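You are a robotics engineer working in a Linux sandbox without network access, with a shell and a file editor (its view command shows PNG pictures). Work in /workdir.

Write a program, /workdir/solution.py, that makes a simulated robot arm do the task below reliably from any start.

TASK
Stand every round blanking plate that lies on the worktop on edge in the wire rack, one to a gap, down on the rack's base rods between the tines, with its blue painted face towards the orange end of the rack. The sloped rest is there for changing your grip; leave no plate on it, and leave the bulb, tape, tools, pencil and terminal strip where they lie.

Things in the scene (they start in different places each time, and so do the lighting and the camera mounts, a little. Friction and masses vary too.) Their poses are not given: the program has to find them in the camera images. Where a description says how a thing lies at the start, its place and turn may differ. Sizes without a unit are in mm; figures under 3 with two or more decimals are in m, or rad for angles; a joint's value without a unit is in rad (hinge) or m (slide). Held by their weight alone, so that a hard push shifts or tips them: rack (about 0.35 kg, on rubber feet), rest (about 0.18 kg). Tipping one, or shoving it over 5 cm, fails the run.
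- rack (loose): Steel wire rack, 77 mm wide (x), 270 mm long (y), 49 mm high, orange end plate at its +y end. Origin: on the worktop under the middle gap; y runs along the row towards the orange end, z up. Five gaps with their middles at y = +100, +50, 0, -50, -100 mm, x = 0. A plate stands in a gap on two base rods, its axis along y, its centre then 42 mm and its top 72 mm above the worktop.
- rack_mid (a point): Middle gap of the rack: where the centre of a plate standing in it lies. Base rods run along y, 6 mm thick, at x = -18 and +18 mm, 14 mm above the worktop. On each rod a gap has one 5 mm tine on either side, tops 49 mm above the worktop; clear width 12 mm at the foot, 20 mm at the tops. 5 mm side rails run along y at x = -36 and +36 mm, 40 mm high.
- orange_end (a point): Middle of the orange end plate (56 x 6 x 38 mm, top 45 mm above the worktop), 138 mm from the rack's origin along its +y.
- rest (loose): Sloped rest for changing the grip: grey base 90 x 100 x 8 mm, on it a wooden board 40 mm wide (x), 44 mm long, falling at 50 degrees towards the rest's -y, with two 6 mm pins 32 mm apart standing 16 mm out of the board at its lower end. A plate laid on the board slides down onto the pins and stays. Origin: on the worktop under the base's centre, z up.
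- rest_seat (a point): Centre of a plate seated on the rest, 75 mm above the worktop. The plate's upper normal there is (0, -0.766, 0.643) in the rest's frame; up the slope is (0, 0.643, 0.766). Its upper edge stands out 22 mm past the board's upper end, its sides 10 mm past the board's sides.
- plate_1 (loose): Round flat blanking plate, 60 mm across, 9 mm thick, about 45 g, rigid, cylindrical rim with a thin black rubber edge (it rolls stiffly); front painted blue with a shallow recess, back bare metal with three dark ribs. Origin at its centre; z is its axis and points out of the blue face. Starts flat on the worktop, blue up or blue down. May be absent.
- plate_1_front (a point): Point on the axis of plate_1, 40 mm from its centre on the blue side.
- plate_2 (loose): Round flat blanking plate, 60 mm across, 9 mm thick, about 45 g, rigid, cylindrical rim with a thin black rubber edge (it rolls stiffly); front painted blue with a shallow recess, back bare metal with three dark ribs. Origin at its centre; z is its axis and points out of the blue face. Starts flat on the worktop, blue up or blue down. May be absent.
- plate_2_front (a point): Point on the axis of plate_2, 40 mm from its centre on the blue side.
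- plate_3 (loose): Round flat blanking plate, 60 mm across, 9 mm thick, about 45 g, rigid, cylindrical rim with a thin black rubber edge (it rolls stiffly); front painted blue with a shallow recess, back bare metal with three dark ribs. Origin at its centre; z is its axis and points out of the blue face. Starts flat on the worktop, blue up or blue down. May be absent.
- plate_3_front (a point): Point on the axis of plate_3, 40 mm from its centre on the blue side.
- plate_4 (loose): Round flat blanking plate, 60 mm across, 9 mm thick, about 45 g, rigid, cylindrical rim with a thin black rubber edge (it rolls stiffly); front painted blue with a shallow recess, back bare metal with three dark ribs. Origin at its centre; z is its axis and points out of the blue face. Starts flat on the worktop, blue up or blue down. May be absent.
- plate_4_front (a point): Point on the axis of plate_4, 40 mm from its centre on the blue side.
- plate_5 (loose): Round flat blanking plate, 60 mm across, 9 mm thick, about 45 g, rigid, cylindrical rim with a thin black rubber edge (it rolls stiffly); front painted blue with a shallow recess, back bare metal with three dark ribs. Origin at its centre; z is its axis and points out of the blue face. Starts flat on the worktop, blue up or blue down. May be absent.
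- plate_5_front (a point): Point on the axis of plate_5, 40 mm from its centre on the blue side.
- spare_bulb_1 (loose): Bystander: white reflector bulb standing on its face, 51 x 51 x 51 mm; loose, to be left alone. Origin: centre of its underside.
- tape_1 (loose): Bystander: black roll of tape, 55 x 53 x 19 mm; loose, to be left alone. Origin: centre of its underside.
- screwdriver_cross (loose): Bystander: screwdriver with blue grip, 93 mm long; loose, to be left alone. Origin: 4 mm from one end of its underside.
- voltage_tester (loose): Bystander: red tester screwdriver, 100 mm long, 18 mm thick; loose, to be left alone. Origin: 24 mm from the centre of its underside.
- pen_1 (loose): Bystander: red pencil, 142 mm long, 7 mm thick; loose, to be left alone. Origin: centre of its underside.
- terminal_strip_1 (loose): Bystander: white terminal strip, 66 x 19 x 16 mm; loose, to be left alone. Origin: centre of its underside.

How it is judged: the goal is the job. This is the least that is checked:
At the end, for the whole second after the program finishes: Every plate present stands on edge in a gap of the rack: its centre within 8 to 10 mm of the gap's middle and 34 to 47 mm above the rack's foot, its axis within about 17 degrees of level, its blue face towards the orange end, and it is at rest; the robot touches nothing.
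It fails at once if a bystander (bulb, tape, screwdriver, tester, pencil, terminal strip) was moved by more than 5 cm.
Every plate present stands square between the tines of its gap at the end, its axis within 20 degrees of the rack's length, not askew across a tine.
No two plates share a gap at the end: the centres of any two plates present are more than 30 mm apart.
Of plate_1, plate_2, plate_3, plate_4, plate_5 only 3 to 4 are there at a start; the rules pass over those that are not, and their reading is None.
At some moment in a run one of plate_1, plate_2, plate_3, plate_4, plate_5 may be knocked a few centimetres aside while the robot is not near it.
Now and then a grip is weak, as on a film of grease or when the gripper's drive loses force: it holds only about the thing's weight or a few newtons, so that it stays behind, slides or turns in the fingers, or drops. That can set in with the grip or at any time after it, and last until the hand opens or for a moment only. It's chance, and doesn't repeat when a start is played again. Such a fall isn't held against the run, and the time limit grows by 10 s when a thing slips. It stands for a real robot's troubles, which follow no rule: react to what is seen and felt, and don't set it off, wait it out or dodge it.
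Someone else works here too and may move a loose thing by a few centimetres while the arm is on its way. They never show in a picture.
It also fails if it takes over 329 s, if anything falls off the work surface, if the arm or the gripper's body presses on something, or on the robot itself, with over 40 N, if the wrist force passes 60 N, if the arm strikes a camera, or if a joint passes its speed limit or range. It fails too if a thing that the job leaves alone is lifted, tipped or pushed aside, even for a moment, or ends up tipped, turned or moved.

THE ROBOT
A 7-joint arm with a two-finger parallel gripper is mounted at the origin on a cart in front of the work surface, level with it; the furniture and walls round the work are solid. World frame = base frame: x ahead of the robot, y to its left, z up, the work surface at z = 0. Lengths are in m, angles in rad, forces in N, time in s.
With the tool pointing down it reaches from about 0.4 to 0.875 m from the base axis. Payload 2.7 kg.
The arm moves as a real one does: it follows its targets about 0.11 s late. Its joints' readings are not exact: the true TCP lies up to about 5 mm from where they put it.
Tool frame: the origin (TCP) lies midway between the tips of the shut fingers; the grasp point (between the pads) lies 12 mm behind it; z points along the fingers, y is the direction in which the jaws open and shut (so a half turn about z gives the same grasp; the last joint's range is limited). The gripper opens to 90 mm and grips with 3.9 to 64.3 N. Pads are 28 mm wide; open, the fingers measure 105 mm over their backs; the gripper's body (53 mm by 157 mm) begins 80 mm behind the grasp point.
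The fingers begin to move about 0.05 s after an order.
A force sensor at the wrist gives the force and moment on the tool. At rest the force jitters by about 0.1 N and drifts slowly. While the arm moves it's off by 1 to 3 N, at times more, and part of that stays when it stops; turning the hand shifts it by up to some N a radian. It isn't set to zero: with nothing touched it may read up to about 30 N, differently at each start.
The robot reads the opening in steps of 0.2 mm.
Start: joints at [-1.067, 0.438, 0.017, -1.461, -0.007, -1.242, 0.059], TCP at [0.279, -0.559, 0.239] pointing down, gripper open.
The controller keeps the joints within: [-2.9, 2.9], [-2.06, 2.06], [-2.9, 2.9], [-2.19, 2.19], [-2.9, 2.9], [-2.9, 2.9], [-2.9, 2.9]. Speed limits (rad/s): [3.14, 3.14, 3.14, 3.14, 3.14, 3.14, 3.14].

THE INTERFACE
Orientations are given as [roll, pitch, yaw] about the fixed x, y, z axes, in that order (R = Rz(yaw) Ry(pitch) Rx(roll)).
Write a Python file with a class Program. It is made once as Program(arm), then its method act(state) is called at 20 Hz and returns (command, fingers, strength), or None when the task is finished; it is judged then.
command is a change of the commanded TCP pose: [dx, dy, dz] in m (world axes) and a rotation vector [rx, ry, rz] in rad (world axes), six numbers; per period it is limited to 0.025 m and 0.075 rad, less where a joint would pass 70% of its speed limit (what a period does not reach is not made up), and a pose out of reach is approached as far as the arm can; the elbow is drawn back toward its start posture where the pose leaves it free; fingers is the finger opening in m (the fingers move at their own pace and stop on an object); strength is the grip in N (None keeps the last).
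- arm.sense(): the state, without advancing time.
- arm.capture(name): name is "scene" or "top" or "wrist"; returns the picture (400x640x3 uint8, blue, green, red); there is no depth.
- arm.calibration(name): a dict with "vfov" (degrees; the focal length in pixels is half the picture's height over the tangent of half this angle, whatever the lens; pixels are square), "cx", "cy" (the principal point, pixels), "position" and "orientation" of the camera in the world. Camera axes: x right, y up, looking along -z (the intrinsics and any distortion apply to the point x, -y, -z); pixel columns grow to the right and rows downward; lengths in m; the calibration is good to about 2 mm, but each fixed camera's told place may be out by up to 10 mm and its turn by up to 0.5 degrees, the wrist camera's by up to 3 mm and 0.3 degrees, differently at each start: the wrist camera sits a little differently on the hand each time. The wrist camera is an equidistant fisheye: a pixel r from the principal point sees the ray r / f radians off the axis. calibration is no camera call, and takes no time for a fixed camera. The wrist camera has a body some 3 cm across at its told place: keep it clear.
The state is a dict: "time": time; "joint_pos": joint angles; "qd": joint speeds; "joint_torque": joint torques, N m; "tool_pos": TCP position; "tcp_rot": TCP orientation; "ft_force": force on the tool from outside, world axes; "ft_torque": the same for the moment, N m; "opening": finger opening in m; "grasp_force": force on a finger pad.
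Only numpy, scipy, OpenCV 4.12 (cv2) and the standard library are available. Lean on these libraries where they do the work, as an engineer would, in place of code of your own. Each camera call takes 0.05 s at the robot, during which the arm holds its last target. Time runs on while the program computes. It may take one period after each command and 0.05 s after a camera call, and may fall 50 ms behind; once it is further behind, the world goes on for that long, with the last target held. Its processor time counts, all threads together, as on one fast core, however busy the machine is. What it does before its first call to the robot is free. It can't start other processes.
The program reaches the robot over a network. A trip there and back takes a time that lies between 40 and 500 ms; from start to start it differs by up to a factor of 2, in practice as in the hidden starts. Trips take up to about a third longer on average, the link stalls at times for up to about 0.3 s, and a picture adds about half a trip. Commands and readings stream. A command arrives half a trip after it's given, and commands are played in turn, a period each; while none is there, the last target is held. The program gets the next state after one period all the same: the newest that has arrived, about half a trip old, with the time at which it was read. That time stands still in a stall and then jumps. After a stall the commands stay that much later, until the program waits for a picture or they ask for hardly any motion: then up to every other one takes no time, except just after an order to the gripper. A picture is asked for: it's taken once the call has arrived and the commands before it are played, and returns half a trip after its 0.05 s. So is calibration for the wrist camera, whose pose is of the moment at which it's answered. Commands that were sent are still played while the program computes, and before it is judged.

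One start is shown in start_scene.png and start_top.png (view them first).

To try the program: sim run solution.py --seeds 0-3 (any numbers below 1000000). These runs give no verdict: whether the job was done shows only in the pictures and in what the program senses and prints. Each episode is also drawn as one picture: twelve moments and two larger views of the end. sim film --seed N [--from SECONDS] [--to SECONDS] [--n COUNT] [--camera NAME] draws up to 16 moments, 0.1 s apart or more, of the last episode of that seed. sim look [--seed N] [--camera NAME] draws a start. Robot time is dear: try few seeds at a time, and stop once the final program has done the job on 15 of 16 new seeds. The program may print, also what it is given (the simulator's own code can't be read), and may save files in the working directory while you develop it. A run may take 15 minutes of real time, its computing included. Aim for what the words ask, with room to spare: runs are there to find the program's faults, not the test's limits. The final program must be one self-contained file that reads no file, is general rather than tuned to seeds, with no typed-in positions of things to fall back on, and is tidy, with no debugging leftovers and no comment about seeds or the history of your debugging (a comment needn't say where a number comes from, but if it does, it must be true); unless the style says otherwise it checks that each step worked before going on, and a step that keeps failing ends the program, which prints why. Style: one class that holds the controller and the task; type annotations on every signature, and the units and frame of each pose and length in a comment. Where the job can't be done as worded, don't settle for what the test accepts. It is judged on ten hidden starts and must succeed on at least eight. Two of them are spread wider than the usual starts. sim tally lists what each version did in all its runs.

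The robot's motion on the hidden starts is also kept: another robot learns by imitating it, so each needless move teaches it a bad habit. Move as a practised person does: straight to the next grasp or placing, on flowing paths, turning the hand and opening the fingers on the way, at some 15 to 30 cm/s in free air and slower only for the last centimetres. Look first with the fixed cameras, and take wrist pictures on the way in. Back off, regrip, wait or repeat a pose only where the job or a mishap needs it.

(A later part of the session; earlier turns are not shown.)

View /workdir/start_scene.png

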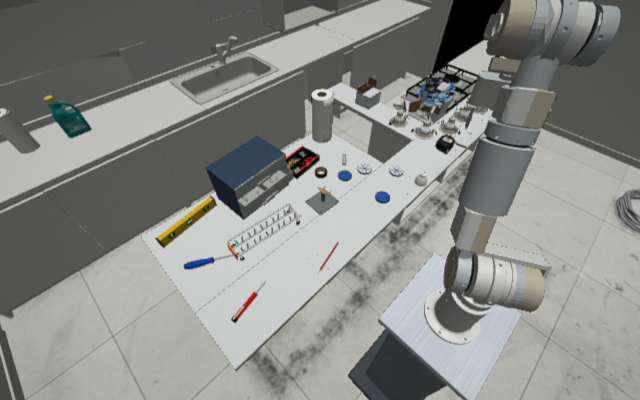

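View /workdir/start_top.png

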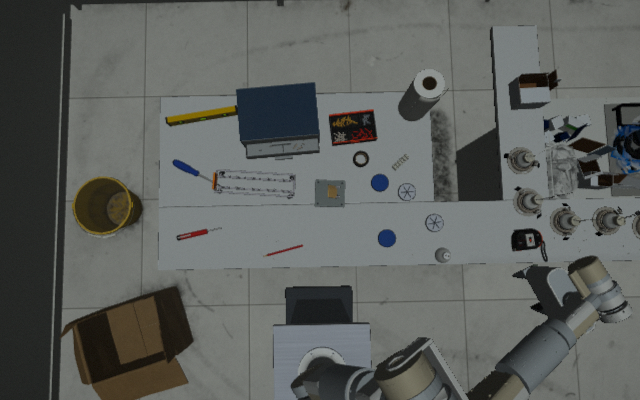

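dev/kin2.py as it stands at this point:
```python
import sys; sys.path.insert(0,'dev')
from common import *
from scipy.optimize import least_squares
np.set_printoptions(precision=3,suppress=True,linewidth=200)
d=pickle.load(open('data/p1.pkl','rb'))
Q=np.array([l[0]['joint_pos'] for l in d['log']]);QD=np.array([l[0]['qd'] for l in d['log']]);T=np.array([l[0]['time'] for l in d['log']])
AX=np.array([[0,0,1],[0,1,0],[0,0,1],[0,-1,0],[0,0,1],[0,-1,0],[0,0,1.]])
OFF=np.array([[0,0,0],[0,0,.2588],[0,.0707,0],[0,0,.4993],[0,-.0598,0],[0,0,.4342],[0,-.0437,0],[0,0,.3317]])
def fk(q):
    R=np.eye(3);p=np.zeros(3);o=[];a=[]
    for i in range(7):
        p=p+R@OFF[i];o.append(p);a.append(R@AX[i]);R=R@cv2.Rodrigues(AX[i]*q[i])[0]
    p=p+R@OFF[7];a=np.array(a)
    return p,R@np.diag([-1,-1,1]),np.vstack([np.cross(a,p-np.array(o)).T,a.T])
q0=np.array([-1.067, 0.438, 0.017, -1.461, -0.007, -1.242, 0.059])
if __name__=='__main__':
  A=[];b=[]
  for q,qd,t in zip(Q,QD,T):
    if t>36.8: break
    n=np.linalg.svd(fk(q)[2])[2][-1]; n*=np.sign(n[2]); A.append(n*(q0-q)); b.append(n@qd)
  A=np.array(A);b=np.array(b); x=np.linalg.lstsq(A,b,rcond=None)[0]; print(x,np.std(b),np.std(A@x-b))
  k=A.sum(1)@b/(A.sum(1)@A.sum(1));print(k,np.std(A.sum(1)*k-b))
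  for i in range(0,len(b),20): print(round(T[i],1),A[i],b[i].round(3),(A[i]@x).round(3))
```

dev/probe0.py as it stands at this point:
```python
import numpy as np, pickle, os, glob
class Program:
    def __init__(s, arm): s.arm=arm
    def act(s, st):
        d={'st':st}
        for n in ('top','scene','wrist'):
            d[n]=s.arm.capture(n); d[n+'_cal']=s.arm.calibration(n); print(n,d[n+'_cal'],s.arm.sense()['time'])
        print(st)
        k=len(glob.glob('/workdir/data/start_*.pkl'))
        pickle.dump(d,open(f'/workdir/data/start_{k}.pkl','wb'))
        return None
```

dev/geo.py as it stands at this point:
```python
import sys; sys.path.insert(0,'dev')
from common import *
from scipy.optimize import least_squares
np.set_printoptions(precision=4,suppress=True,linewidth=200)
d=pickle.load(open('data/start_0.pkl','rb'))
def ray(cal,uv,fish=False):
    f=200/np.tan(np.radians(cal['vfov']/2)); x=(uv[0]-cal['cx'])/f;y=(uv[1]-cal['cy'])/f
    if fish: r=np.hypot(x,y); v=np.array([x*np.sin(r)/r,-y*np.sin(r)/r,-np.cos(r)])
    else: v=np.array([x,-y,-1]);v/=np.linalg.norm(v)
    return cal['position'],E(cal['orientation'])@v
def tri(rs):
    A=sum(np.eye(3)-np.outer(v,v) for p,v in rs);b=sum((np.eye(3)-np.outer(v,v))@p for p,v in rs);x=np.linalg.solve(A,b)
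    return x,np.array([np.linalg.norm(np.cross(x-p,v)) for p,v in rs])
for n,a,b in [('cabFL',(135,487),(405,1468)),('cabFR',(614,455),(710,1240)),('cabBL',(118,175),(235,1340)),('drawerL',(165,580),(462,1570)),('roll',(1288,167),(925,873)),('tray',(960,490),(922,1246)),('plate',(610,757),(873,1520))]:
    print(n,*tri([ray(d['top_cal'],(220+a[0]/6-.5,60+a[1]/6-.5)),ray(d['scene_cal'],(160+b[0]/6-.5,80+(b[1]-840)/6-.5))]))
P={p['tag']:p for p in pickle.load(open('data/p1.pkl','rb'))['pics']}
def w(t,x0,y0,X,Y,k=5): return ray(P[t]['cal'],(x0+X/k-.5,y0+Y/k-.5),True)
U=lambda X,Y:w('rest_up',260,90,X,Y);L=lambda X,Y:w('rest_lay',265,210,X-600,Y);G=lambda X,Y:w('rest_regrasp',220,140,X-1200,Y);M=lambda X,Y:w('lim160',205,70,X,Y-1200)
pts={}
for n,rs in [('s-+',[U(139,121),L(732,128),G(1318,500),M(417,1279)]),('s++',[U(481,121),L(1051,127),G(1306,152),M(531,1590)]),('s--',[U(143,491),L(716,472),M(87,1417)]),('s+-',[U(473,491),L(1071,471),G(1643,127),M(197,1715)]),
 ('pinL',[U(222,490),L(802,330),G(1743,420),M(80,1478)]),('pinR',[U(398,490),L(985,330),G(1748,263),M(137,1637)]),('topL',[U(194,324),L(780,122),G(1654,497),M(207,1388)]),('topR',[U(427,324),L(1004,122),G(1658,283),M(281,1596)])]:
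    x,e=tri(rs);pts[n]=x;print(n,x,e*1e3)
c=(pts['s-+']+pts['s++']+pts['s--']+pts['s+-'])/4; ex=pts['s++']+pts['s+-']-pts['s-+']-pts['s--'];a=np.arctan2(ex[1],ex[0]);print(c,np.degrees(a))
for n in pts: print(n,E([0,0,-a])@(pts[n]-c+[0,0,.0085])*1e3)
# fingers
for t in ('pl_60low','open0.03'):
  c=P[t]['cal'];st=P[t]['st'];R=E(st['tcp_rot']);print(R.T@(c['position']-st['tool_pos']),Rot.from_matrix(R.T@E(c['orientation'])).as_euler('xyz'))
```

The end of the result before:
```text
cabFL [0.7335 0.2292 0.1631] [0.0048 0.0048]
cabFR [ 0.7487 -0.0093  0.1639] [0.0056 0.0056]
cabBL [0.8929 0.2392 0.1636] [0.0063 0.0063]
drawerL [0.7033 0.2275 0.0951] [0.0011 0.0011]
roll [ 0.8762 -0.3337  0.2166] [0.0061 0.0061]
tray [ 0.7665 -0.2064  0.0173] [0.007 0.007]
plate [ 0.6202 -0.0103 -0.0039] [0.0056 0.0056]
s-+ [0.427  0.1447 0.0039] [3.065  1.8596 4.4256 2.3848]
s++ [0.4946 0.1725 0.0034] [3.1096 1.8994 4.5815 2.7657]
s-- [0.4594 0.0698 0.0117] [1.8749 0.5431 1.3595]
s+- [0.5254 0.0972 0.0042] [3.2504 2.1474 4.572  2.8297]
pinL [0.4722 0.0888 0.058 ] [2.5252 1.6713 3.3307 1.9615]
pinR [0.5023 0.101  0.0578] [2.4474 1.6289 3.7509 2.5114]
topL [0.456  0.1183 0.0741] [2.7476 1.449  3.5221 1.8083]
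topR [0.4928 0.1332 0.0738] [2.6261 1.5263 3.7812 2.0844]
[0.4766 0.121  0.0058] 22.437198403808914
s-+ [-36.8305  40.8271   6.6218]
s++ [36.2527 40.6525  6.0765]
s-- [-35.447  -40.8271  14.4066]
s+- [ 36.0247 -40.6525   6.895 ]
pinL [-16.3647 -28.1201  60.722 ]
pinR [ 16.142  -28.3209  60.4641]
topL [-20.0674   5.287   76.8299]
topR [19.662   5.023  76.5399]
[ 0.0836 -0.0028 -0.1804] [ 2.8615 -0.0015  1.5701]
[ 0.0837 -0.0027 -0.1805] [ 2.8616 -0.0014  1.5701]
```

```bash
cd /workdir; sed -i 's/; print(n,d.*$//; /print(st)/d' dev/probe0.py; python3 - <<'E'
s=open('/workdir/dev/probe0.py').read()
s=s.replace("k=len(glob.glob('/workdir/data/start_*.pkl'))","k=int(abs(d['top_cal']['position'][0])*1e7)%100000; print(k,s.arm.sense()['time'])")
open('/workdir/dev/probe0.py','w').write(s)
E
sim run dev/probe0.py --seeds 2-31 > dev/out0.txt; python3 - <<'E'
import re,os
t=open('/workdir/dev/out0.txt').read()
for s,k,tt in re.findall(r'seed (\d+): ran.*?printed:\s+(\d+) ([\d.]+)',t,re.S):
    os.rename(f'/workdir/data/start_{k}.pkl',f'/workdir/data/start_{s}.pkl'); print(s,tt,end='; ')
import pickle
d=pickle.load(open('/workdir/data/p1.pkl','rb'))
print([(round(l[0]['time'],2),round(l[0]['opening']*1e3,1),l[3]) for l in d['log'] if 8.5<l[0]['time']<9.4 or 17.7<l[0]['time']<18.9])
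E
```

```text
2 0.425; 3 0.4667; 4 0.4333; 5 0.375; 6 0.475; 7 0.4917; 8 0.4083; 9 0.3833; 10 0.3583; 11 0.375; 12 0.4167; 13 0.3833; 14 0.45; 15 0.4167; 16 0.4083; 17 0.3917; 18 0.425; 19 0.375; 20 0.4667; 21 0.3583; 22 0.3583; 23 0.3583; 24 0.4167; 25 0.4667; 26 0.3667; 27 0.3583; 28 0.4583; 29 0.3833; 30 0.3917; 31 0.4417; [(8.54, 89.5, 0.06), (8.59, 89.5, 0.06), (8.64, 89.5, 0.06), (8.69, 88.1, 0.06), (8.74, 83.8, 0.06), (8.79, 78.6, 0.06), (8.84, 72.7, 0.06), (8.89, 66.7, 0.06), (8.94, 62.4, 0.06), (8.99, 60.8, 0.06), (9.04, 60.3, 0.06), (9.09, 60.1, 0.06), (9.14, 60.1, 0.06), (9.19, 60.1, 0.06), (9.24, 60.1, 0.06), (9.29, 60.1, 0.06), (9.34, 60.1, 0.03), (17.77, 0.4, 0.09), (17.82, 0.4, 0.09), (17.88, 1.8, 0.09), (17.93, 6.0, 0.09), (17.98, 11.5, 0.09), (18.02, 17.4, 0.09), (18.07, 23.2, 0.09), (18.12, 29.2, 0.09), (18.18, 35.3, 0.09), (18.23, 41.1, 0.09), (18.27, 47.2, 0.09), (18.32, 53.2, 0.09), (18.38, 59.3, 0.09), (18.43, 65.3, 0.09), (18.48, 71.2, 0.09), (18.52, 77.2, 0.09), (18.57, 83.3, 0.09), (18.62, 87.4, 0.09), (18.68, 88.7, 0.09), (18.73, 89.3, 0.09), (18.77, 89.5, 0.09), (18.82, 89.5, 0.09), (18.88, 89.5, 0.09)]
```

```bash
cd /workdir; cat > dev/part1.py <<'E'
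"""Stand the blanking plates that lie on the worktop in the wire rack, blue face to the orange end.

Each plate is lifted by its rim, laid on the sloped rest, taken again by its faces and lowered into
a gap. The fixed cameras give the layout; a wrist picture on the way in gives each exact pose.

Lengths are in m, angles in rad, forces in N and picture coordinates in pixels. A "pose" is a 4x4
matrix that takes a thing's own frame to the world (robot base) frame, unless a comment names
another frame. A "stance" is a TCP pose as six numbers that interpolate well: world x, y, z, the
hand's lean from straight down as a rotation vector about world x and y, and its unwrapped yaw.
"""
from __future__ import annotations

from itertools import product
from typing import Any, Callable, Generator, Iterable

import cv2
import numpy as np
from scipy.ndimage import map_coordinates, uniform_filter1d
from scipy.optimize import least_squares
from scipy.spatial.transform import Rotation

Array = np.ndarray
View = dict[str, Any]                 # a picture with its camera model, see make_view
Outline = Callable[[Array], Array]    # eye position -> edge samples, both in the thing's frame
Steps = Generator[Array, None, Any]   # yields one TCP command per period

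cv2.setNumThreads(1)


# ---------------------------------------------------------------------------------- geometry

def make_pose(position: Iterable[float] = (0, 0, 0), turn: Iterable[float] = (0, 0, 0)) -> Array:
    """Pose from a position (m) and a rotation vector (rad), both in the parent frame."""
    pose = np.eye(4)
    pose[:3, :3] = cv2.Rodrigues(np.array(turn, float))[0]
    pose[:3, 3] = position
    return pose


def euler_pose(position: Array, angles: Array) -> Array:
    """Pose from a position (m) and roll, pitch and yaw (rad) in the world frame."""
    return make_pose(position, Rotation.from_euler("xyz", angles).as_rotvec())


def transform(pose: Array, points: Array) -> Array:
    """Points (m) of a pose's own frame, in its parent frame."""
    return np.asarray(points) @ pose[:3, :3].T + pose[:3, 3]


def shifted(pose: Array, offset: Iterable[float]) -> Array:
    """The pose moved by an offset (m) along the axes of its parent frame."""
    return make_pose(offset) @ pose


def pose_change(start: Array, end: Array) -> Array:
    """Translation (m) and rotation vector (rad) from one pose to another, in world axes."""
    turn = Rotation.from_matrix(end[:3, :3] @ start[:3, :3].T).as_rotvec()
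    return np.r_[end[:3, 3] - start[:3, 3], turn]


def unit(vectors: Array) -> Array:
    """The vectors scaled to length one."""
    return vectors / (np.linalg.norm(vectors, axis=-1, keepdims=True) + 1e-12)


def yaw_of(pose: Array) -> float:
    """Heading (rad) of a pose's x axis in the world frame."""
    return float(np.arctan2(pose[1, 0], pose[0, 0]))


def wrap(angle: float) -> float:
    """The angle (rad) brought into -pi..pi."""
    return (angle + np.pi) % (2 * np.pi) - np.pi


DOWN = make_pose(turn=(np.pi, 0, 0))  # TCP orientation in the world: pointing down, yaw zero


def stance_pose(stance: Array) -> Array:
    """World pose of the TCP in a stance."""
    return make_pose(stance[:3], (*stance[3:5], 0)) @ make_pose(turn=(0, 0, stance[5])) @ DOWN


def pose_stance(pose: Array, near_yaw: float) -> Array:
    """Stance of a world TCP pose, with the yaw that lies within half a turn of near_yaw (rad)."""
    lean = unit(np.cross((0, 0, -1), pose[:3, 2])) * np.arccos(np.clip(-pose[2, 2], -1, 1))
    yaw = yaw_of(make_pose(turn=-lean) @ pose)
    return np.r_[pose[:3, 3], lean[:2], near_yaw + wrap(yaw - near_yaw)]


# ------------------------------------------------------------------------- sizes of the things

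PLATE_RADIUS, PLATE_THICKNESS = 0.030, 0.009  # m
FLAT_HEIGHT = PLATE_THICKNESS / 2             # m, centre of a lying plate above the worktop
SLOPE = np.radians(50)
SEAT = make_pose((0, 0, 0.075), (SLOPE, 0, 0))  # seated plate, rest frame; y up the slope
BOARD_HALF = np.array([0.020, 0.022, 0.0025])   # m, half sizes of the rest's board
BOARD = SEAT @ make_pose((0, -0.014, -FLAT_HEIGHT - BOARD_HALF[2]))  # board's centre, rest frame
GAP_Y = (0.10, 0.05, 0.0, -0.05, -0.10)         # m, middles of the gaps, rack frame
STAND_HEIGHT = 0.042                            # m, centre of a standing plate, rack frame
ORANGE = make_pose((0, 0.138, 0.026))           # centre of the orange end plate, rack frame
PAD_HALF_WIDTH, PAD_LENGTH = 0.014, 0.054       # m, along tool x and tool z
FINGER_THICKNESS, FINGER_LENGTH = 0.009, 0.080  # m, along tool y and tool z


# ------------------------------------------------------------------------------------ cameras

def make_view(image: Array, calibration: dict[str, Any], pose: Array, fisheye: bool) -> View:
    """A picture, scaled so that the worktop is about white, with its camera's world pose."""
    sample = image[::4, ::4].reshape(-1, 3).astype(np.float32)
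    brightness = sample.sum(axis=1)
    white = np.median(sample[brightness >= np.percentile(brightness, 75)], axis=0)
    return {"image": image.astype(np.float32) / white, "pose": pose, "fisheye": fisheye,
            "focal": image.shape[0] / 2 / np.tan(np.radians(calibration["vfov"]) / 2),
            "centre": np.array([calibration["cx"], calibration["cy"]]) - PIXEL_ORIGIN,
            "clear": np.ones(image.shape[:2], np.uint8)}


PIXEL_ORIGIN = 0.0


def project(view: View, points: Array) -> Array:
    """Pixels (column, row) at which world points (m) are seen."""
    local = (points - view["pose"][:3, 3]) @ view["pose"][:3, :3] * (1, -1, -1)
    if view["fisheye"]:
        off_axis = np.hypot(local[..., 0], local[..., 1]) + 1e-12
        scale = np.arctan2(off_axis, local[..., 2]) / off_axis
    else:
        scale = 1 / np.maximum(local[..., 2], 1e-6)
    return view["centre"] + view["focal"] * local[..., :2] * scale[..., None]


def point_at_height(view: View, pixel: Array, height: float) -> Array:
    """World point (m) at a height (m) above the worktop that a pixel looks at."""
    x, y = (pixel - view["centre"]) / view["focal"]
    angle = np.hypot(x, y) + 1e-12
    depth = angle / np.tan(angle) if view["fisheye"] else 1.0
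    ray = view["pose"][:3, :3] @ (x, -y, -depth)
    return view["pose"][:3, 3] + ray * (height - view["pose"][2, 3]) / min(ray[2], -1e-6)


def sample(image: Array, pixels: Array) -> Array:
    """The image's values at a 2-D array of pixels; zero outside it."""
    return cv2.remap(image, pixels.astype(np.float32), None, cv2.INTER_LINEAR)


def hide(view: View, points: Array) -> None:
    """Mark what lies behind the convex hull of some world points (m) as not seen."""
    hull = cv2.convexHull(np.round(project(view, points)).astype(np.int32))
    cv2.fillConvexPoly(view["clear"], hull, 0)
    cv2.polylines(view["clear"], [hull], True, 0, 5)


def box_points(low: Iterable[float], high: Iterable[float], count: int = 2) -> Array:
    """A lattice of points (m) that fills the box between two corners."""
    return np.array(list(product(*np.linspace(low, high, count).T)))


def plate_points(pose: Array) -> Array:
    """Points (m) round both edges of a plate's rim, in the parent frame of its pose."""
    angles = np.linspace(0, 2 * np.pi, 16, endpoint=False)
    return transform(pose, [(PLATE_RADIUS * np.cos(a), PLATE_RADIUS * np.sin(a), z)
                            for a in angles for z in (-FLAT_HEIGHT, FLAT_HEIGHT)])


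def hand_parts(opening: float) -> list[Array]:
    """Points (m, tool frame) that fill each finger, the finger slides and the gripper's body."""
    half = opening / 2
    finger = box_points((-PAD_HALF_WIDTH, half, -FINGER_LENGTH),
                        (PAD_HALF_WIDTH, half + FINGER_THICKNESS, 0), 3)
    slide = box_points((-0.015, half, -0.092), (0.015, half + 0.036, -FINGER_LENGTH))
    body = box_points((-0.0265, -0.0785, -0.170), (0.0265, 0.0785, -0.092), 4)
    return [finger, finger * (1, -1, 1), slide, slide * (1, -1, 1), body]


# ----------------------------------------------------------------------------------- outlines
# An outline is an array of edge samples, each four vectors in the thing's frame: the point (m),
# the direction of the edge, the outward direction, and the blue, green, red mix that rises
# outwards across the edge (all zero where any change of colour counts).

DARK = np.full(3, 1 / 3)
WARM = np.array([1.0, 0.0, -1.0])
BLUE_CHANNEL = np.array([1.0, 0.0, 0.0])
ANY_COLOUR = np.zeros(3)


def edge_samples(points: Array, along: Array, outward: Array, colour: Array) -> Array:
    """Outline made of points (m) with their directions and colour mix."""
    return np.stack(np.broadcast_arrays(points, along, outward, colour), axis=1).astype(float)


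def straight_edge(start: Array, end: Array, outward: Array, colour: Array, count: int) -> Array:
    """Outline of the straight edge between two points (m)."""
    start, end = np.asarray(start), np.asarray(end)
    points = start + np.outer((np.arange(count) + 0.5) / count, end - start)
    return edge_samples(points, unit(end - start), outward, colour)


def box_outline(eye: Array, pose: Array, half: Array, colour: Array, spacing: float) -> Array:
    """Silhouette of a box with a pose and half sizes (m) in the eye's frame."""
    local_eye, axes, edges = transform(np.linalg.inv(pose), eye), pose[:3, :3].T, []
    for i, side_j, side_k in product(range(3), (-1, 1), (-1, 1)):
        j, k = (i + 1) % 3, (i + 2) % 3
        if (side_j * local_eye[j] > half[j]) != (side_k * local_eye[k] > half[k]):
            middle = pose[:3, 3] + side_j * half[j] * axes[j] + side_k * half[k] * axes[k]
            edges.append(straight_edge(middle - half[i] * axes[i], middle + half[i] * axes[i],
                                       side_j * axes[j] + side_k * axes[k], colour,
                                       int(2 * half[i] / spacing) + 1))
    return np.concatenate(edges)


def rest_outline(eye: Array) -> Array:
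    """Outline of the rest's wooden board and grey base."""
    base_half = np.array([0.045, 0.050, 0.004])  # m
    return np.concatenate([
        box_outline(eye, BOARD, BOARD_HALF, WARM, 0.003),
        box_outline(eye, make_pose((0, 0, base_half[2])), base_half, ANY_COLOUR, 0.006)])


def rack_wires() -> tuple[Array, Array, Array]:
    """Points (m, rack frame) on the axes of the rack's wires, with directions and radii (m)."""
    wires = []
    for side in (-1, 1):
        x = side * 0.018
        wires += [((x, y, 0.014), (0, 1, 0), 0.003) for y in np.linspace(-0.125, 0.125, 11)]
        wires += [((2 * x, y, 0.040), (0, 1, 0), 0.0025) for y in np.linspace(-0.125, 0.125, 11)]
        for gap, lean, share in product(GAP_Y, (-1, 1), (0.45, 0.75)):
            along = np.array([0, lean * 0.004, 0.0325])
            wires.append(((x, gap + lean * 0.0085, 0.014) + share * along, unit(along), 0.0025))
    return tuple(np.array(column, float) for column in zip(*wires))


RACK_WIRES = rack_wires()


def rack_outline(eye: Array) -> Array:
    """Outline of the rack's wires and orange end plate."""
    points, along, radii = RACK_WIRES
    across = unit(np.cross(along, eye - points))
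    sides = [edge_samples(points + side * radii[:, None] * across, along, side * across, DARK)
             for side in (-1, 1)]
    end_plate = box_outline(eye, ORANGE, np.array([0.028, 0.003, 0.019]), WARM, 0.005)
    return np.concatenate([*sides, end_plate])


def plate_outline(eye: Array) -> Array:
    """Outline of a plate's black rim, against what lies round it and against the face in sight."""
    angles = np.linspace(0, 2 * np.pi, 48, endpoint=False)
    radial = np.c_[np.cos(angles), np.sin(angles), np.zeros_like(angles)]
    along = np.cross((0, 0, 1), radial)
    front = np.array([0, 0, np.copysign(1, eye[2])])
    rim_in_sight = (radial @ eye > PLATE_RADIUS)[:, None]
    side = np.where(rim_in_sight, -front, front)
    outer = edge_samples(PLATE_RADIUS * radial + FLAT_HEIGHT * side, along, radial + side,
                         BLUE_CHANNEL)
    inner = edge_samples(FACE_RADIUS * radial + FLAT_HEIGHT * front, along, radial, -BLUE_CHANNEL)
    if abs(eye[2]) > 0.4 * np.linalg.norm(eye):
        return np.concatenate([outer, inner])
    edges = [edge_samples(PLATE_RADIUS * radial + FLAT_HEIGHT * face, along, face,
                          BLUE_CHANNEL)[rim_in_sight[:, 0]] for face in (front, -front)]
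    half_angle = np.arccos(PLATE_RADIUS / np.hypot(*eye[:2]))
    for angle in np.arctan2(eye[1], eye[0]) + np.array([-half_angle, half_angle]):
        end = np.array([np.cos(angle), np.sin(angle), 0])
        edges.append(straight_edge(PLATE_RADIUS * end - FLAT_HEIGHT * front,
                                   PLATE_RADIUS * end + FLAT_HEIGHT * front, end, BLUE_CHANNEL, 4))
    return np.concatenate(edges)


FACE_RADIUS = 0.0293


def pad_outline(opening: float) -> Array:
    """Outline of the two black finger pads as the wrist camera sees them, in the tool frame."""
    edges, w = [], PAD_HALF_WIDTH
    for side in (-1, 1):
        y = side * opening / 2
        edges += [straight_edge((-w + 0.002, y, 0), (w - 0.002, y, 0), (0, -side, 1), DARK, 14),
                  straight_edge((-w, y, -0.004), (-w, y, -0.036), (-1, -side, 0), DARK, 10),
                  straight_edge((w, y + side * 0.0008, 0), (w, y + side * 0.0024, 0), (1, 0, 1),
                                DARK, 4)]
    return np.concatenate(edges)


# ------------------------------------------------------------------------ fitting the outlines

MIN_EDGE = 0.025  # least rise per pixel that counts as an edge, as a share of the worktop's white


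def edge_strength(view: View, pose: Array, edges: Array, reach: float) -> tuple[Array, ...]:
    """Edge strength at half-pixel steps within reach (pixels) across an outline at a pose.

    Returns the samples in sight (m, thing's frame), their pixels, their normals in the picture,
    the steps (pixels) and the strength at each sample and step.
    """
    pixels, ahead, outside = project(view, transform(pose, np.stack(
        [edges[:, 0], edges[:, 0] + 1e-4 * edges[:, 1], edges[:, 0] + 1e-4 * edges[:, 2]])))
    normals = unit(ahead - pixels)[:, ::-1] * (1, -1)
    normals *= np.sign(np.sum(normals * (outside - pixels), axis=1, keepdims=True))
    steps = np.arange(-reach - 0.5, reach + 0.6, 0.5)
    profile = sample(view["image"], pixels[:, None] + steps[:, None] * normals[:, None])
    rise = profile[:, 2:] - profile[:, :-2]
    strength = np.where(edges[:, 3].any(axis=1, keepdims=True),
                        np.einsum("nsc,nc->ns", rise, edges[:, 3]), np.abs(rise).max(axis=2))
    seen = sample(view["clear"], pixels[None])[0] > 0
    return edges[seen, 0], pixels[seen], normals[seen], steps[1:-1], strength[seen]


def seen_edges(view: View, outline: Outline, pose: Array) -> Array:
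    """The outline of a thing at a world pose, as the view's camera sees it."""
    return outline(transform(np.linalg.inv(pose), view["pose"][:3, 3]))


def outline_match(view: View, outline: Outline, pose: Array, reach: float = 0.5) -> float:
    """Share of a thing's outline that has an edge within reach (pixels) at a world pose."""
    strength = edge_strength(view, pose, seen_edges(view, outline, pose), reach)[-1]
    return float(np.clip(strength.max(axis=1) / (3 * MIN_EDGE), 0, 1).sum()
                 / max(len(strength), 20))


def fit_outline(view: View, outline: Outline, guess: Array, doubt: Iterable[float],
                reaches: Iterable[float]) -> tuple[Array, float]:
    """World pose that lays an outline on the picture's edges, and the share of it that fits.

    doubt is how far the guess may be out along (m) and about (rad) each of its own axes; edges
    are sought within each of reaches (pixels) in turn.
    """
    doubt, change, fitting = np.array(doubt), np.zeros(6), 0.0

    def posed(amount: Array) -> Array:
        return guess @ make_pose(*np.split(amount * doubt, 2))

    for reach in reaches:
        pose = posed(change)
        points, pixels, normals, steps, strength = edge_strength(
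            view, pose, seen_edges(view, outline, pose), reach)
        inner = strength[:, 1:-1]
        peaks = (inner > MIN_EDGE) & (inner >= strength[:, :-2]) & (inner > strength[:, 2:])
        merit = peaks * np.minimum(inner, 0.3) * np.exp(-(steps[1:-1] / reach) ** 2)
        found = np.flatnonzero(peaks.any(axis=1))
        if len(found) < 8:
            return pose, 0.0
        best = merit[found].argmax(axis=1) + 1
        low, mid, high = (strength[found, best + k] for k in (-1, 0, 1))
        offsets = steps[best] + 0.25 * (low - high) / (low - 2 * mid + high)
        moved = project(view, np.stack([transform(posed(change + 1e-3 * axis), points[found])
                                        for axis in np.eye(6)]))
        slope = np.sum((moved - pixels[found]) * normals[found], axis=2).T / 1e-3
        matrix = np.vstack([slope, 0.7 * np.eye(6)])
        wanted = np.r_[offsets + slope @ change, np.zeros(6)]
        result = least_squares(lambda x: matrix @ x - wanted, change, lambda x: matrix.copy(),
                               loss="cauchy", f_scale=reach / 4, max_nfev=12, ftol=1e-3)
        change = result.x
        fitting = np.sum(np.abs(result.fun[:-6]) < 0.7) / max(len(points), 20)
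    return posed(change), float(fitting)


# ------------------------------------------------------------------------- finding the things

def colour_blobs(view: View, hues: tuple[float, float], saturations: tuple[float, float],
                 height: float, areas: tuple[float, float]) -> list[Array]:
    """World points (m), at a height (m), of patches of one colour with an area (m^2) in range."""
    mask = cv2.inRange(cv2.cvtColor(view["image"], cv2.COLOR_BGR2HSV),
                       (hues[0], saturations[0], 0.12), (hues[1], saturations[1], 9.0))
    _, _, stats, centres = cv2.connectedComponentsWithStats(mask)
    blobs = []
    for pixels, centre in zip(stats[1:, cv2.CC_STAT_AREA], centres[1:]):
        if pixels >= 12:
            point = point_at_height(view, centre, height)
            pixel_size = np.linalg.norm(point - view["pose"][:3, 3]) / view["focal"]  # m
            if areas[0] < pixels * pixel_size ** 2 < areas[1] and within_reach(point):
                blobs.append(point)
    return blobs


def within_reach(point: Array) -> bool:
    """Whether a world point (m) lies in front of the robot where the hand can get to it."""
    return bool(point[0] > 0.25 and 0.33 < np.hypot(*point[:2]) < 0.88)


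def rest_marks(view: View) -> list[Array]:
    """World points (m) at which the rest's wooden board may be."""
    return colour_blobs(view, (18, 46), (0.25, 0.72), BOARD[2, 3], (1.5e-4, 2.6e-3))


def rack_marks(view: View) -> list[Array]:
    """World points (m) at which the rack's orange end may be."""
    return colour_blobs(view, (12, 38), (0.55, 1.0), ORANGE[2, 3], (1.5e-4, 3.2e-3))


def poses_about(mark: Array, mark_pose: Array, yaws: Iterable[float]) -> list[Array]:
    """World poses, one for each yaw, of a standing thing whose part mark_pose is at mark (m)."""
    return [make_pose(mark, (0, 0, yaw)) @ make_pose(-mark_pose[:3, 3]) for yaw in yaws]
E
cat > dev/t1.py <<'E'
import sys,time; sys.path.insert(0,'dev')
from part1 import *
import pickle
np.set_printoptions(precision=2,suppress=True,linewidth=200)
def fixed(d,n): c=d[n+'_cal']; return make_view(d[n],c,euler_pose(c['position'],c['orientation']),n=='wrist')
def draw(view,items,k=4,box=None):
    im=cv2.resize(np.clip(view['image']*220*(0.6+0.4*view['clear'][...,None]),0,255).astype(np.uint8),None,fx=k,fy=k,interpolation=cv2.INTER_CUBIC)
    allp=[]
    for o,p in items:
        uv=project(view,transform(p,seen_edges(view,o,p)[:,0])); allp.append(uv)
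        for u in uv: cv2.circle(im,tuple(np.round((u+.5)*k-.5).astype(int).tolist()),1,(0,0,255),-1)
    if box:
        c=np.concatenate(allp); c=(c.min(0)+c.max(0))/2; im=cv2.getRectSubPix(im,box,tuple((c*k).tolist()))
    return im
if __name__=='__main__':
  P={p['tag']:p for p in pickle.load(open('data/p1.pkl','rb'))['pics']}
  def V(t,off=np.zeros(3)):
    p=P[t];c=p['cal'];T=euler_pose(p['st']['tool_pos'],p['st']['tcp_rot']);v=make_view(p['im'],c,shifted(euler_pose(c['position'],c['orientation']),T[:3,:3]@off),True);return v,T,p['st']['opening']
  offs=[];ims=[]
  for t in ['pl_-45','pl_60','pl_60low','open0.06','open0.03','pl3','rest_up','rest_lay','rack80']:
    v,T,w=V(t);t0=time.time();f,s=fit_outline(v,lambda e:pad_outline(w),T,[.003]*3+[0]*3,(8,4,2,2));o=-(np.linalg.inv(T)@f)[:3,3];offs.append(o);print(t,o*1e3,s,time.time()-t0)
    if t=='pl_60low': ims.append(draw(v,[(lambda e:pad_outline(w),f)],4,(900,600)))
  off=np.mean(offs[:3],0)
  def W(t):
    v,T,w=V(t,off)
    for p in hand_parts(w): hide(v,transform(T,p))
    return v
  for t,g in [('pl_-45',(.631,-.312)),('pl_60',(.631,-.312)),('pl_60low',(.631,-.312)),('pl3',(.518,-.035)),('open0.06',(.518,-.035)),('touch',(.518,-.035))]:
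    v=W(t);f,s=fit_outline(v,plate_outline,make_pose((*g,.0045)),[.01,.01,.01,0,0,0],(12,8,4,2,2));print(t,f[:3,3]*1e3,s)
    if t=='pl3': ims.append(draw(v,[(plate_outline,f)],6,(900,600)))
  for t in ['rest_up','rest_lay','rest_regrasp','rack0','lim160','lim175']:
    v=W(t);t0=time.time();f,s=fit_outline(v,rest_outline,make_pose((.477,.122,0),(0,0,.39)),[.01,.01,.005,0,0,.1],(8,4,2,2));print(t,f[:3,3]*1e3,np.degrees(yaw_of(f)),s,rest_marks(v),time.time()-t0)
    if t in('rest_lay','rest_regrasp'): ims.append(draw(v,[(rest_outline,f)],5,(900,600)))
  for t in ['rack0','rack80','rack166','lim160','lim175']:
    v=W(t);t0=time.time();m=rack_marks(v)
    g=max([p for k in m for p in poses_about(k,ORANGE,np.radians(np.arange(-30,0,1.5)))],key=lambda p:outline_match(v,rack_outline,p,2))
    f,s=fit_outline(v,rack_outline,g,[.01,.01,.005,0,0,.1],(6,4,2,2));print(t,g[:3,3]*1e3,f[:3,3]*1e3,np.degrees(yaw_of(f)),s,time.time()-t0)
    if t=='rack0': ims.append(draw(v,[(rack_outline,f)],5,(1800,600)))
  cv2.imwrite('m.png',np.vstack([np.hstack(ims[:2]),np.hstack(ims[2:4]),ims[4]]))
E
python3 dev/t1.py
```

View /workdir/m.png

```text
pl_-45 [-1.15 -1.03  4.04] 0.8392857142857143 0.009267807006835938
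pl_60 [-1.   -0.03  3.99] 0.8214285714285714 0.007268190383911133
pl_60low [-0.91 -0.17  3.92] 0.8035714285714286 0.007152557373046875
open0.06 [ 1.33 -0.53  4.41] 0.75 0.007876157760620117
open0.03 [ 1.71 -0.54  3.6 ] 0.8928571428571429 0.006414175033569336
pl3 [0.01 0.07 4.24] 0.8392857142857143 0.007016420364379883
rest_up [ 0.17 -0.02  4.4 ] 0.8392857142857143 0.007002830505371094
rest_lay [-1.08 -0.36  4.02] 0.8035714285714286 0.006978034973144531
rack80 [ 2.25 -0.56  2.03] 0.8214285714285714 0.0064923763275146484
pl_-45 [ 623.49 -312.59   -3.36] 0.65625
pl_60 [ 623.95 -316.39   -3.88] 0.6354166666666666
pl_60low [ 624.24 -317.72   -6.24] 0.6458333333333334
pl3 [514.   -39.6   -2.01] 0.6770833333333334
open0.06 [511.87 -34.14  -3.1 ] 0.7916666666666666
touch [510.33 -33.59  -2.22] 0.8541666666666666
rest_up [476.89 117.51  -2.72] 22.031914286083868 0.75 [array([0.48, 0.11, 0.06])] 0.010791778564453125
rest_lay [476.3  122.14  -5.72] 22.07341623963664 0.7244897959183674 [array([0.48, 0.12, 0.06])] 0.010150909423828125
rest_regrasp [473.7  124.01  -0.25] 20.86396371910475 0.5294117647058824 [array([ 0.65, -0.03,  0.06]), array([0.47, 0.12, 0.06]), array([ 0.58, -0.59,  0.06])] 0.011605501174926758
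rack0 [477.6  125.25  -0.81] 19.710816483657347 0.5303030303030303 [array([ 0.66, -0.05,  0.06]), array([0.48, 0.12, 0.06]), array([0.42, 0.52, 0.06])] 0.011582612991333008
lim160 [479.19 120.68  -2.55] 22.218042422677012 0.7348484848484849 [array([0.48, 0.12, 0.06]), array([ 0.66, -0.07,  0.06])] 0.011512994766235352
lim175 [478.36 122.55  -3.68] 22.332704790723877 0.7272727272727273 [array([0.48, 0.12, 0.06]), array([ 0.66, -0.07,  0.06]), array([ 0.78, -0.06,  0.06])] 0.010913610458374023
rack0 [475.06 341.     0.  ] [474.78 339.43  -2.38] -13.566853959941941 0.7487437185929648 0.02565765380859375
rack80 [476.2  335.46   0.  ] [475.4  334.91  -3.89] -13.795428877621847 0.6217948717948718 0.024661779403686523
rack166 [478.15 336.77   0.  ] [477.49 336.44  -2.87] -13.652701651895299 0.6956521739130435 0.024681806564331055
lim160 [479.56 335.61   0.  ] [478.41 334.72  -2.75] -13.74920017477295 0.7075471698113207 0.025186538696289062
lim175 [477.34 335.82   0.  ] [476.85 336.36  -4.51] -13.554086244609481 0.7075471698113207 0.03820538520812988
```

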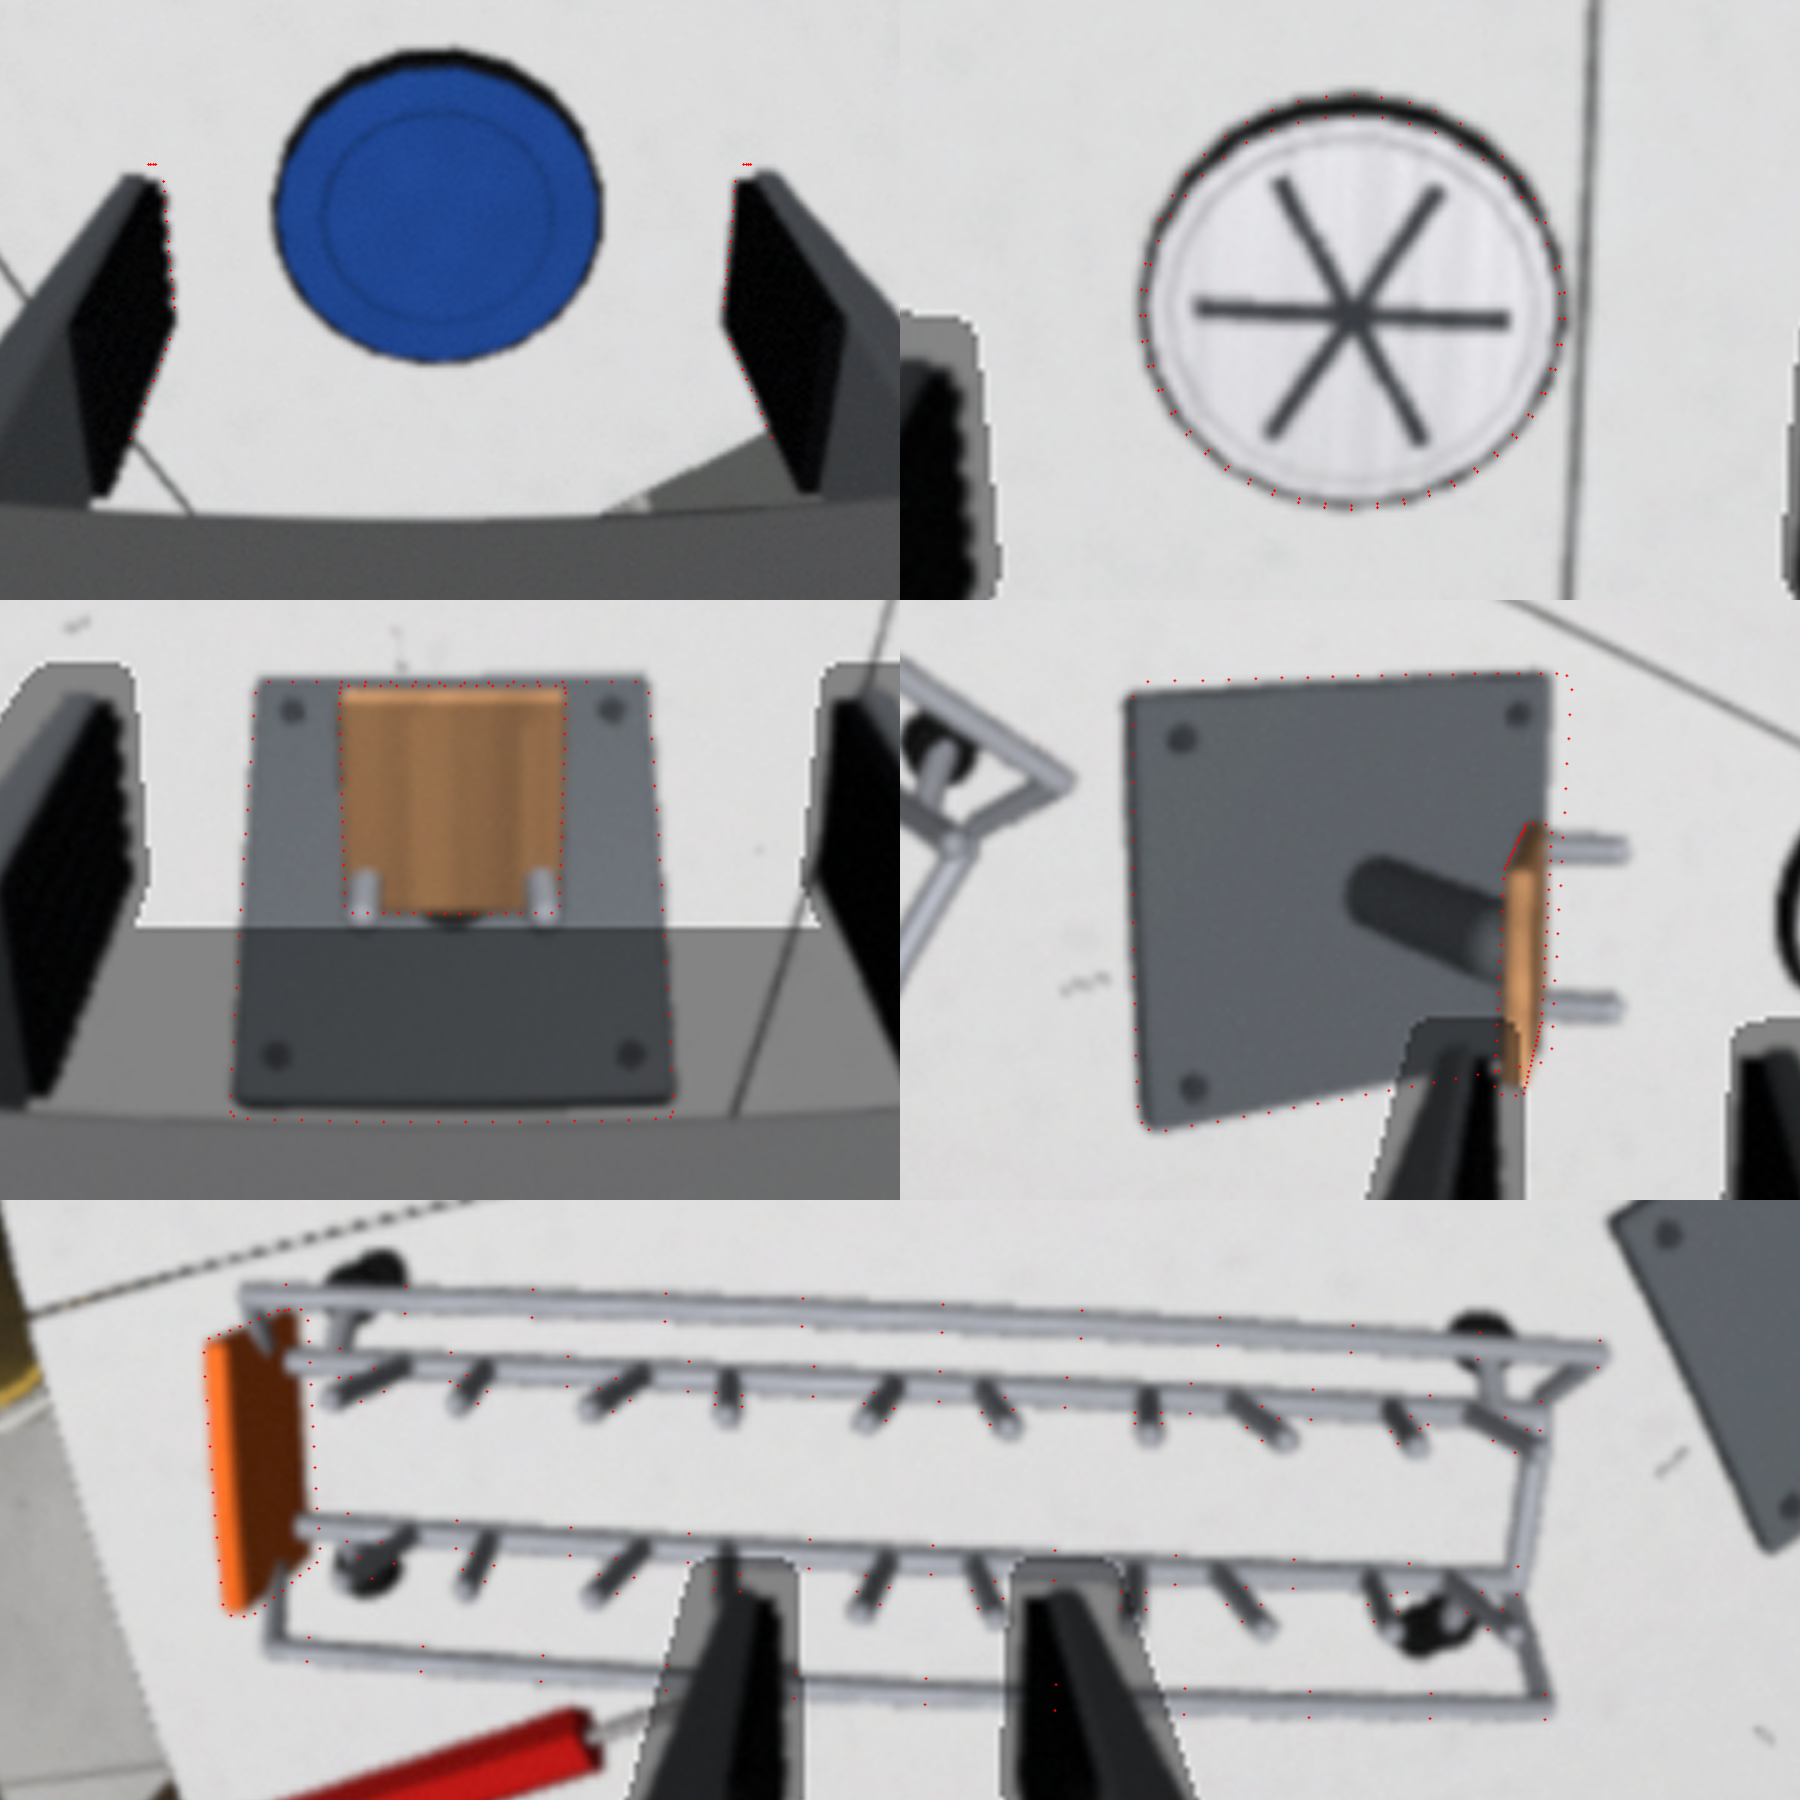

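```bash
cd /workdir; cat > dev/bundle.py <<'E'
import sys; sys.path.insert(0,'dev')
from t1 import *
import part1
from kin2 import fk
P={p['tag']:p for p in pickle.load(open('data/p1.pkl','rb'))['pics']}
HE=np.mean([np.linalg.inv(euler_pose(p['st']['tool_pos'],p['st']['tcp_rot']))@euler_pose(p['cal']['position'],p['cal']['orientation']) for t,p in P.items() if t.startswith('open')],0)
print(HE[:3,3]*1e3,Rotation.from_matrix(HE[:3,:3]).as_euler('xyz').tolist())
base=lambda e:box_outline(e,make_pose((0,0,.004)),np.array([.045,.05,.004]),DARK,.005)
board=lambda e:box_outline(e,BOARD,BOARD_HALF,WARM,.003)
outer=lambda e:plate_outline(e)[:48]
objs={'base':(base,make_pose((.477,.122,0),(0,0,.39)),['rest_up','rest_lay','rest_regrasp','rack0','rack166','lim160','lim175','lim190']),
'board':(board,make_pose((.478,.120,0),(0,0,.39)),['rest_up','rest_lay','rest_regrasp','rack0','rack166','lim160','lim175','lim190']),
'rack':(rack_outline,make_pose((.477,.337,0),(0,0,-.238)),['rack0','rack80','rack166','lim160','lim175','lim190']),
'p1':(outer,make_pose((.625,-.314,.0045)),['pl_-45','pl_60','pl_60low']),
'p2':(outer,make_pose((.619,-.012,.0045)),['pl3','lim160','lim175','lim190']),
'p3':(plate_outline,make_pose((.514,-.037,.0045)),['pl3','open0.06','touch','lim160','lim175','lim190','rest_up'])}
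obs=[]
for n,(o,g,tags) in objs.items():
  for t in tags:
    p=P[t];T=euler_pose(p['st']['tool_pos'],p['st']['tcp_rot']);v=make_view(p['im'],p['cal'],T@HE,True)
    for q in hand_parts(p['st']['opening'])[:4]: hide(v,transform(T,q))
    v['clear'][310:]=0
    f,s=fit_outline(v,o,g,[.01,.01,.005,0,0,.05],(8,6,4,2,2))
    pts,px,nr,st,S=edge_strength(v,f,seen_edges(v,o,f),2)
    b=S[:,1:-1].argmax(1)+1;i=np.arange(len(b));lo,mi,hi=S[i,b-1],S[i,b],S[i,b+1];ok=(mi>.03)&(mi>=lo)&(mi>hi)
    off=st[b]+.25*(lo-hi)/(lo-2*mi+hi-1e-9)
    obs.append((n,t,v,pts[ok],(px+nr*off[:,None])[ok],nr[ok]));print(n,t,round(s,2),f[:3,3]*1e3)
names=list(objs)
def tool(t,dq):
    p,R,_=fk(P[t]['st']['joint_pos']+dq);T=np.eye(4);T[:3,:3]=R;T[:3,3]=p;return T
def res(x,show=False):
    he=make_pose(x[:3])@HE@make_pose(turn=x[3:6]);dq=x[6:13];r=[x[3:6]/.004,dq/.003,[(tool('touch',dq)[2,3]+.0003)/.0001]]
    for n,t,v,pts,px,nr in obs:
        k=13+4*names.index(n);y=x[k:k+4];g=objs[n][1]@make_pose((y[0],y[1],y[3] if n=='board' else 0),(0,0,y[2] if n[0]!='p' else 0))
        if n[0]=='p': pts=pts*(1+y[3],1+y[3],1)
        v['pose']=tool(t,dq)@he@make_pose();e=np.sum((project(v,transform(g,pts))-px)*nr,1);r.append(e)
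        if show: print(n,t,np.median(np.abs(e)).round(2))
    if show:
        G={n:objs[n][1]@make_pose((x[13+4*i],x[14+4*i],x[16+4*i] if n=='board' else 0),(0,0,x[15+4*i])) for i,n in enumerate(names)}
        print((np.linalg.inv(G['base'])@G['board'])[:3,3]*1e3)
    return np.concatenate(r+[1e-2*x])
r=least_squares(res,np.zeros(13+4*len(names)),loss='soft_l1',f_scale=.3,x_scale=1e-3);res(r.x,True);print(r.x[:6]*1e3,r.x[6:13]*1e3,r.x[13:].reshape(-1,4)*1e3)
pickle.dump(make_pose(r.x[:3])@HE@make_pose(turn=r.x[3:6]),open('data/he0.pkl','wb'))
E
python3 dev/bundle.py
```

```text
[  83.699   -2.646 -180.543] [2.8616789366324706, -0.0012395960663726946, 1.570141091449842]
base rest_up 1.0 [476.414 119.881   1.071]
base rest_lay 1.0 [477.609 120.608  -0.73 ]
base rest_regrasp 0.95 [473.306 123.47   -3.332]
base rack0 0.93 [475.294 121.133  -5.857]
base rack166 0.92 [479.089 120.832  -0.816]
base lim160 0.99 [478.295 121.671   0.866]
base lim175 0.95 [477.511 122.932   0.565]
base lim190 1.0 [477.315 123.587   0.428]
board rest_up 0.92 [478.148 116.591  -3.25 ]
board rest_lay 0.85 [477.301 120.68   -4.339]
board rest_regrasp 0.91 [473.73   97.426 -31.927]
board rack0 0.9 [470.465  99.785 -27.629]
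board rack166 0.82 [488.95   94.096 -25.841]
board lim160 0.87 [479.506 117.388  -4.081]
board lim175 0.9 [478.699 119.256  -4.109]
board lim190 0.87 [478.309 120.095  -4.46 ]
rack rack0 0.73 [475.442 338.197   1.541]
rack rack80 0.62 [476.257 335.56    0.241]
rack rack166 0.69 [476.978 337.113   1.231]
rack lim160 0.72 [477.109 335.674   0.695]
rack lim175 0.71 [475.959 336.646  -0.414]
rack lim190 0.72 [475.695 337.487  -0.186]
p1 pl_-45 1.0 [ 624.922 -313.521    2.8  ]
p1 pl_60 1.0 [ 625.543 -315.255    2.221]
p1 pl_60low 1.0 [ 626.129 -315.695    2.611]
p2 pl3 1.0 [619.159 -11.244   1.157]
p2 lim160 1.0 [623.525 -13.191   2.507]
p2 lim175 0.98 [622.91  -11.38    1.294]
p2 lim190 1.0 [622.345 -10.25    1.637]
p3 pl3 0.68 [514.815 -37.457   1.911]
p3 open0.06 0.78 [512.572 -33.549   1.113]
p3 touch 0.84 [511.27  -32.952   1.829]
p3 lim160 0.71 [519.904 -43.287  -4.763]
p3 lim175 0.73 [518.935 -39.557  -2.842]
p3 lim190 0.72 [518.162 -37.157  -0.206]
p3 rest_up 0.67 [517.277 -40.016   2.153]
base rest_up 0.37
base rest_lay 0.37
base rest_regrasp 0.81
base rack0 0.42
base rack166 0.31
base lim160 0.31
base lim175 0.45
base lim190 0.25
board rest_up 0.54
board rest_lay 0.53
board rest_regrasp 0.38
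board rack0 0.37
board rack166 0.4
board lim160 0.24
board lim175 0.26
board lim190 0.34
rack rack0 0.51
rack rack80 0.51
rack rack166 0.29
rack lim160 0.51
rack lim175 0.63
rack lim190 0.35
p1 pl_-45 0.63
p1 pl_60 0.25
p1 pl_60low 0.31
p2 pl3 0.18
p2 lim160 0.49
p2 lim175 0.26
p2 lim190 0.15
p3 pl3 0.58
p3 open0.06 0.53
p3 touch 0.63
p3 lim160 0.49
p3 lim175 0.48
p3 lim190 0.45
p3 rest_up 0.85
[ 0.128 -3.321 -0.974]
[-0.583 -1.624  1.664  5.593 -6.551 -8.878] [ 0.004  3.308 -1.21   6.545 -1.59  -9.275  0.535] [[ -1.011   0.028 -10.416  -0.   ]
 [ -1.082  -1.064 -25.566  -0.974]
 [  0.014  -1.019 -10.95   -0.   ]
 [  0.615  -1.219  -0.    -17.864]
 [ -1.62    0.848   0.    -18.238]
 [  0.694   1.028  -0.    -27.876]]
```

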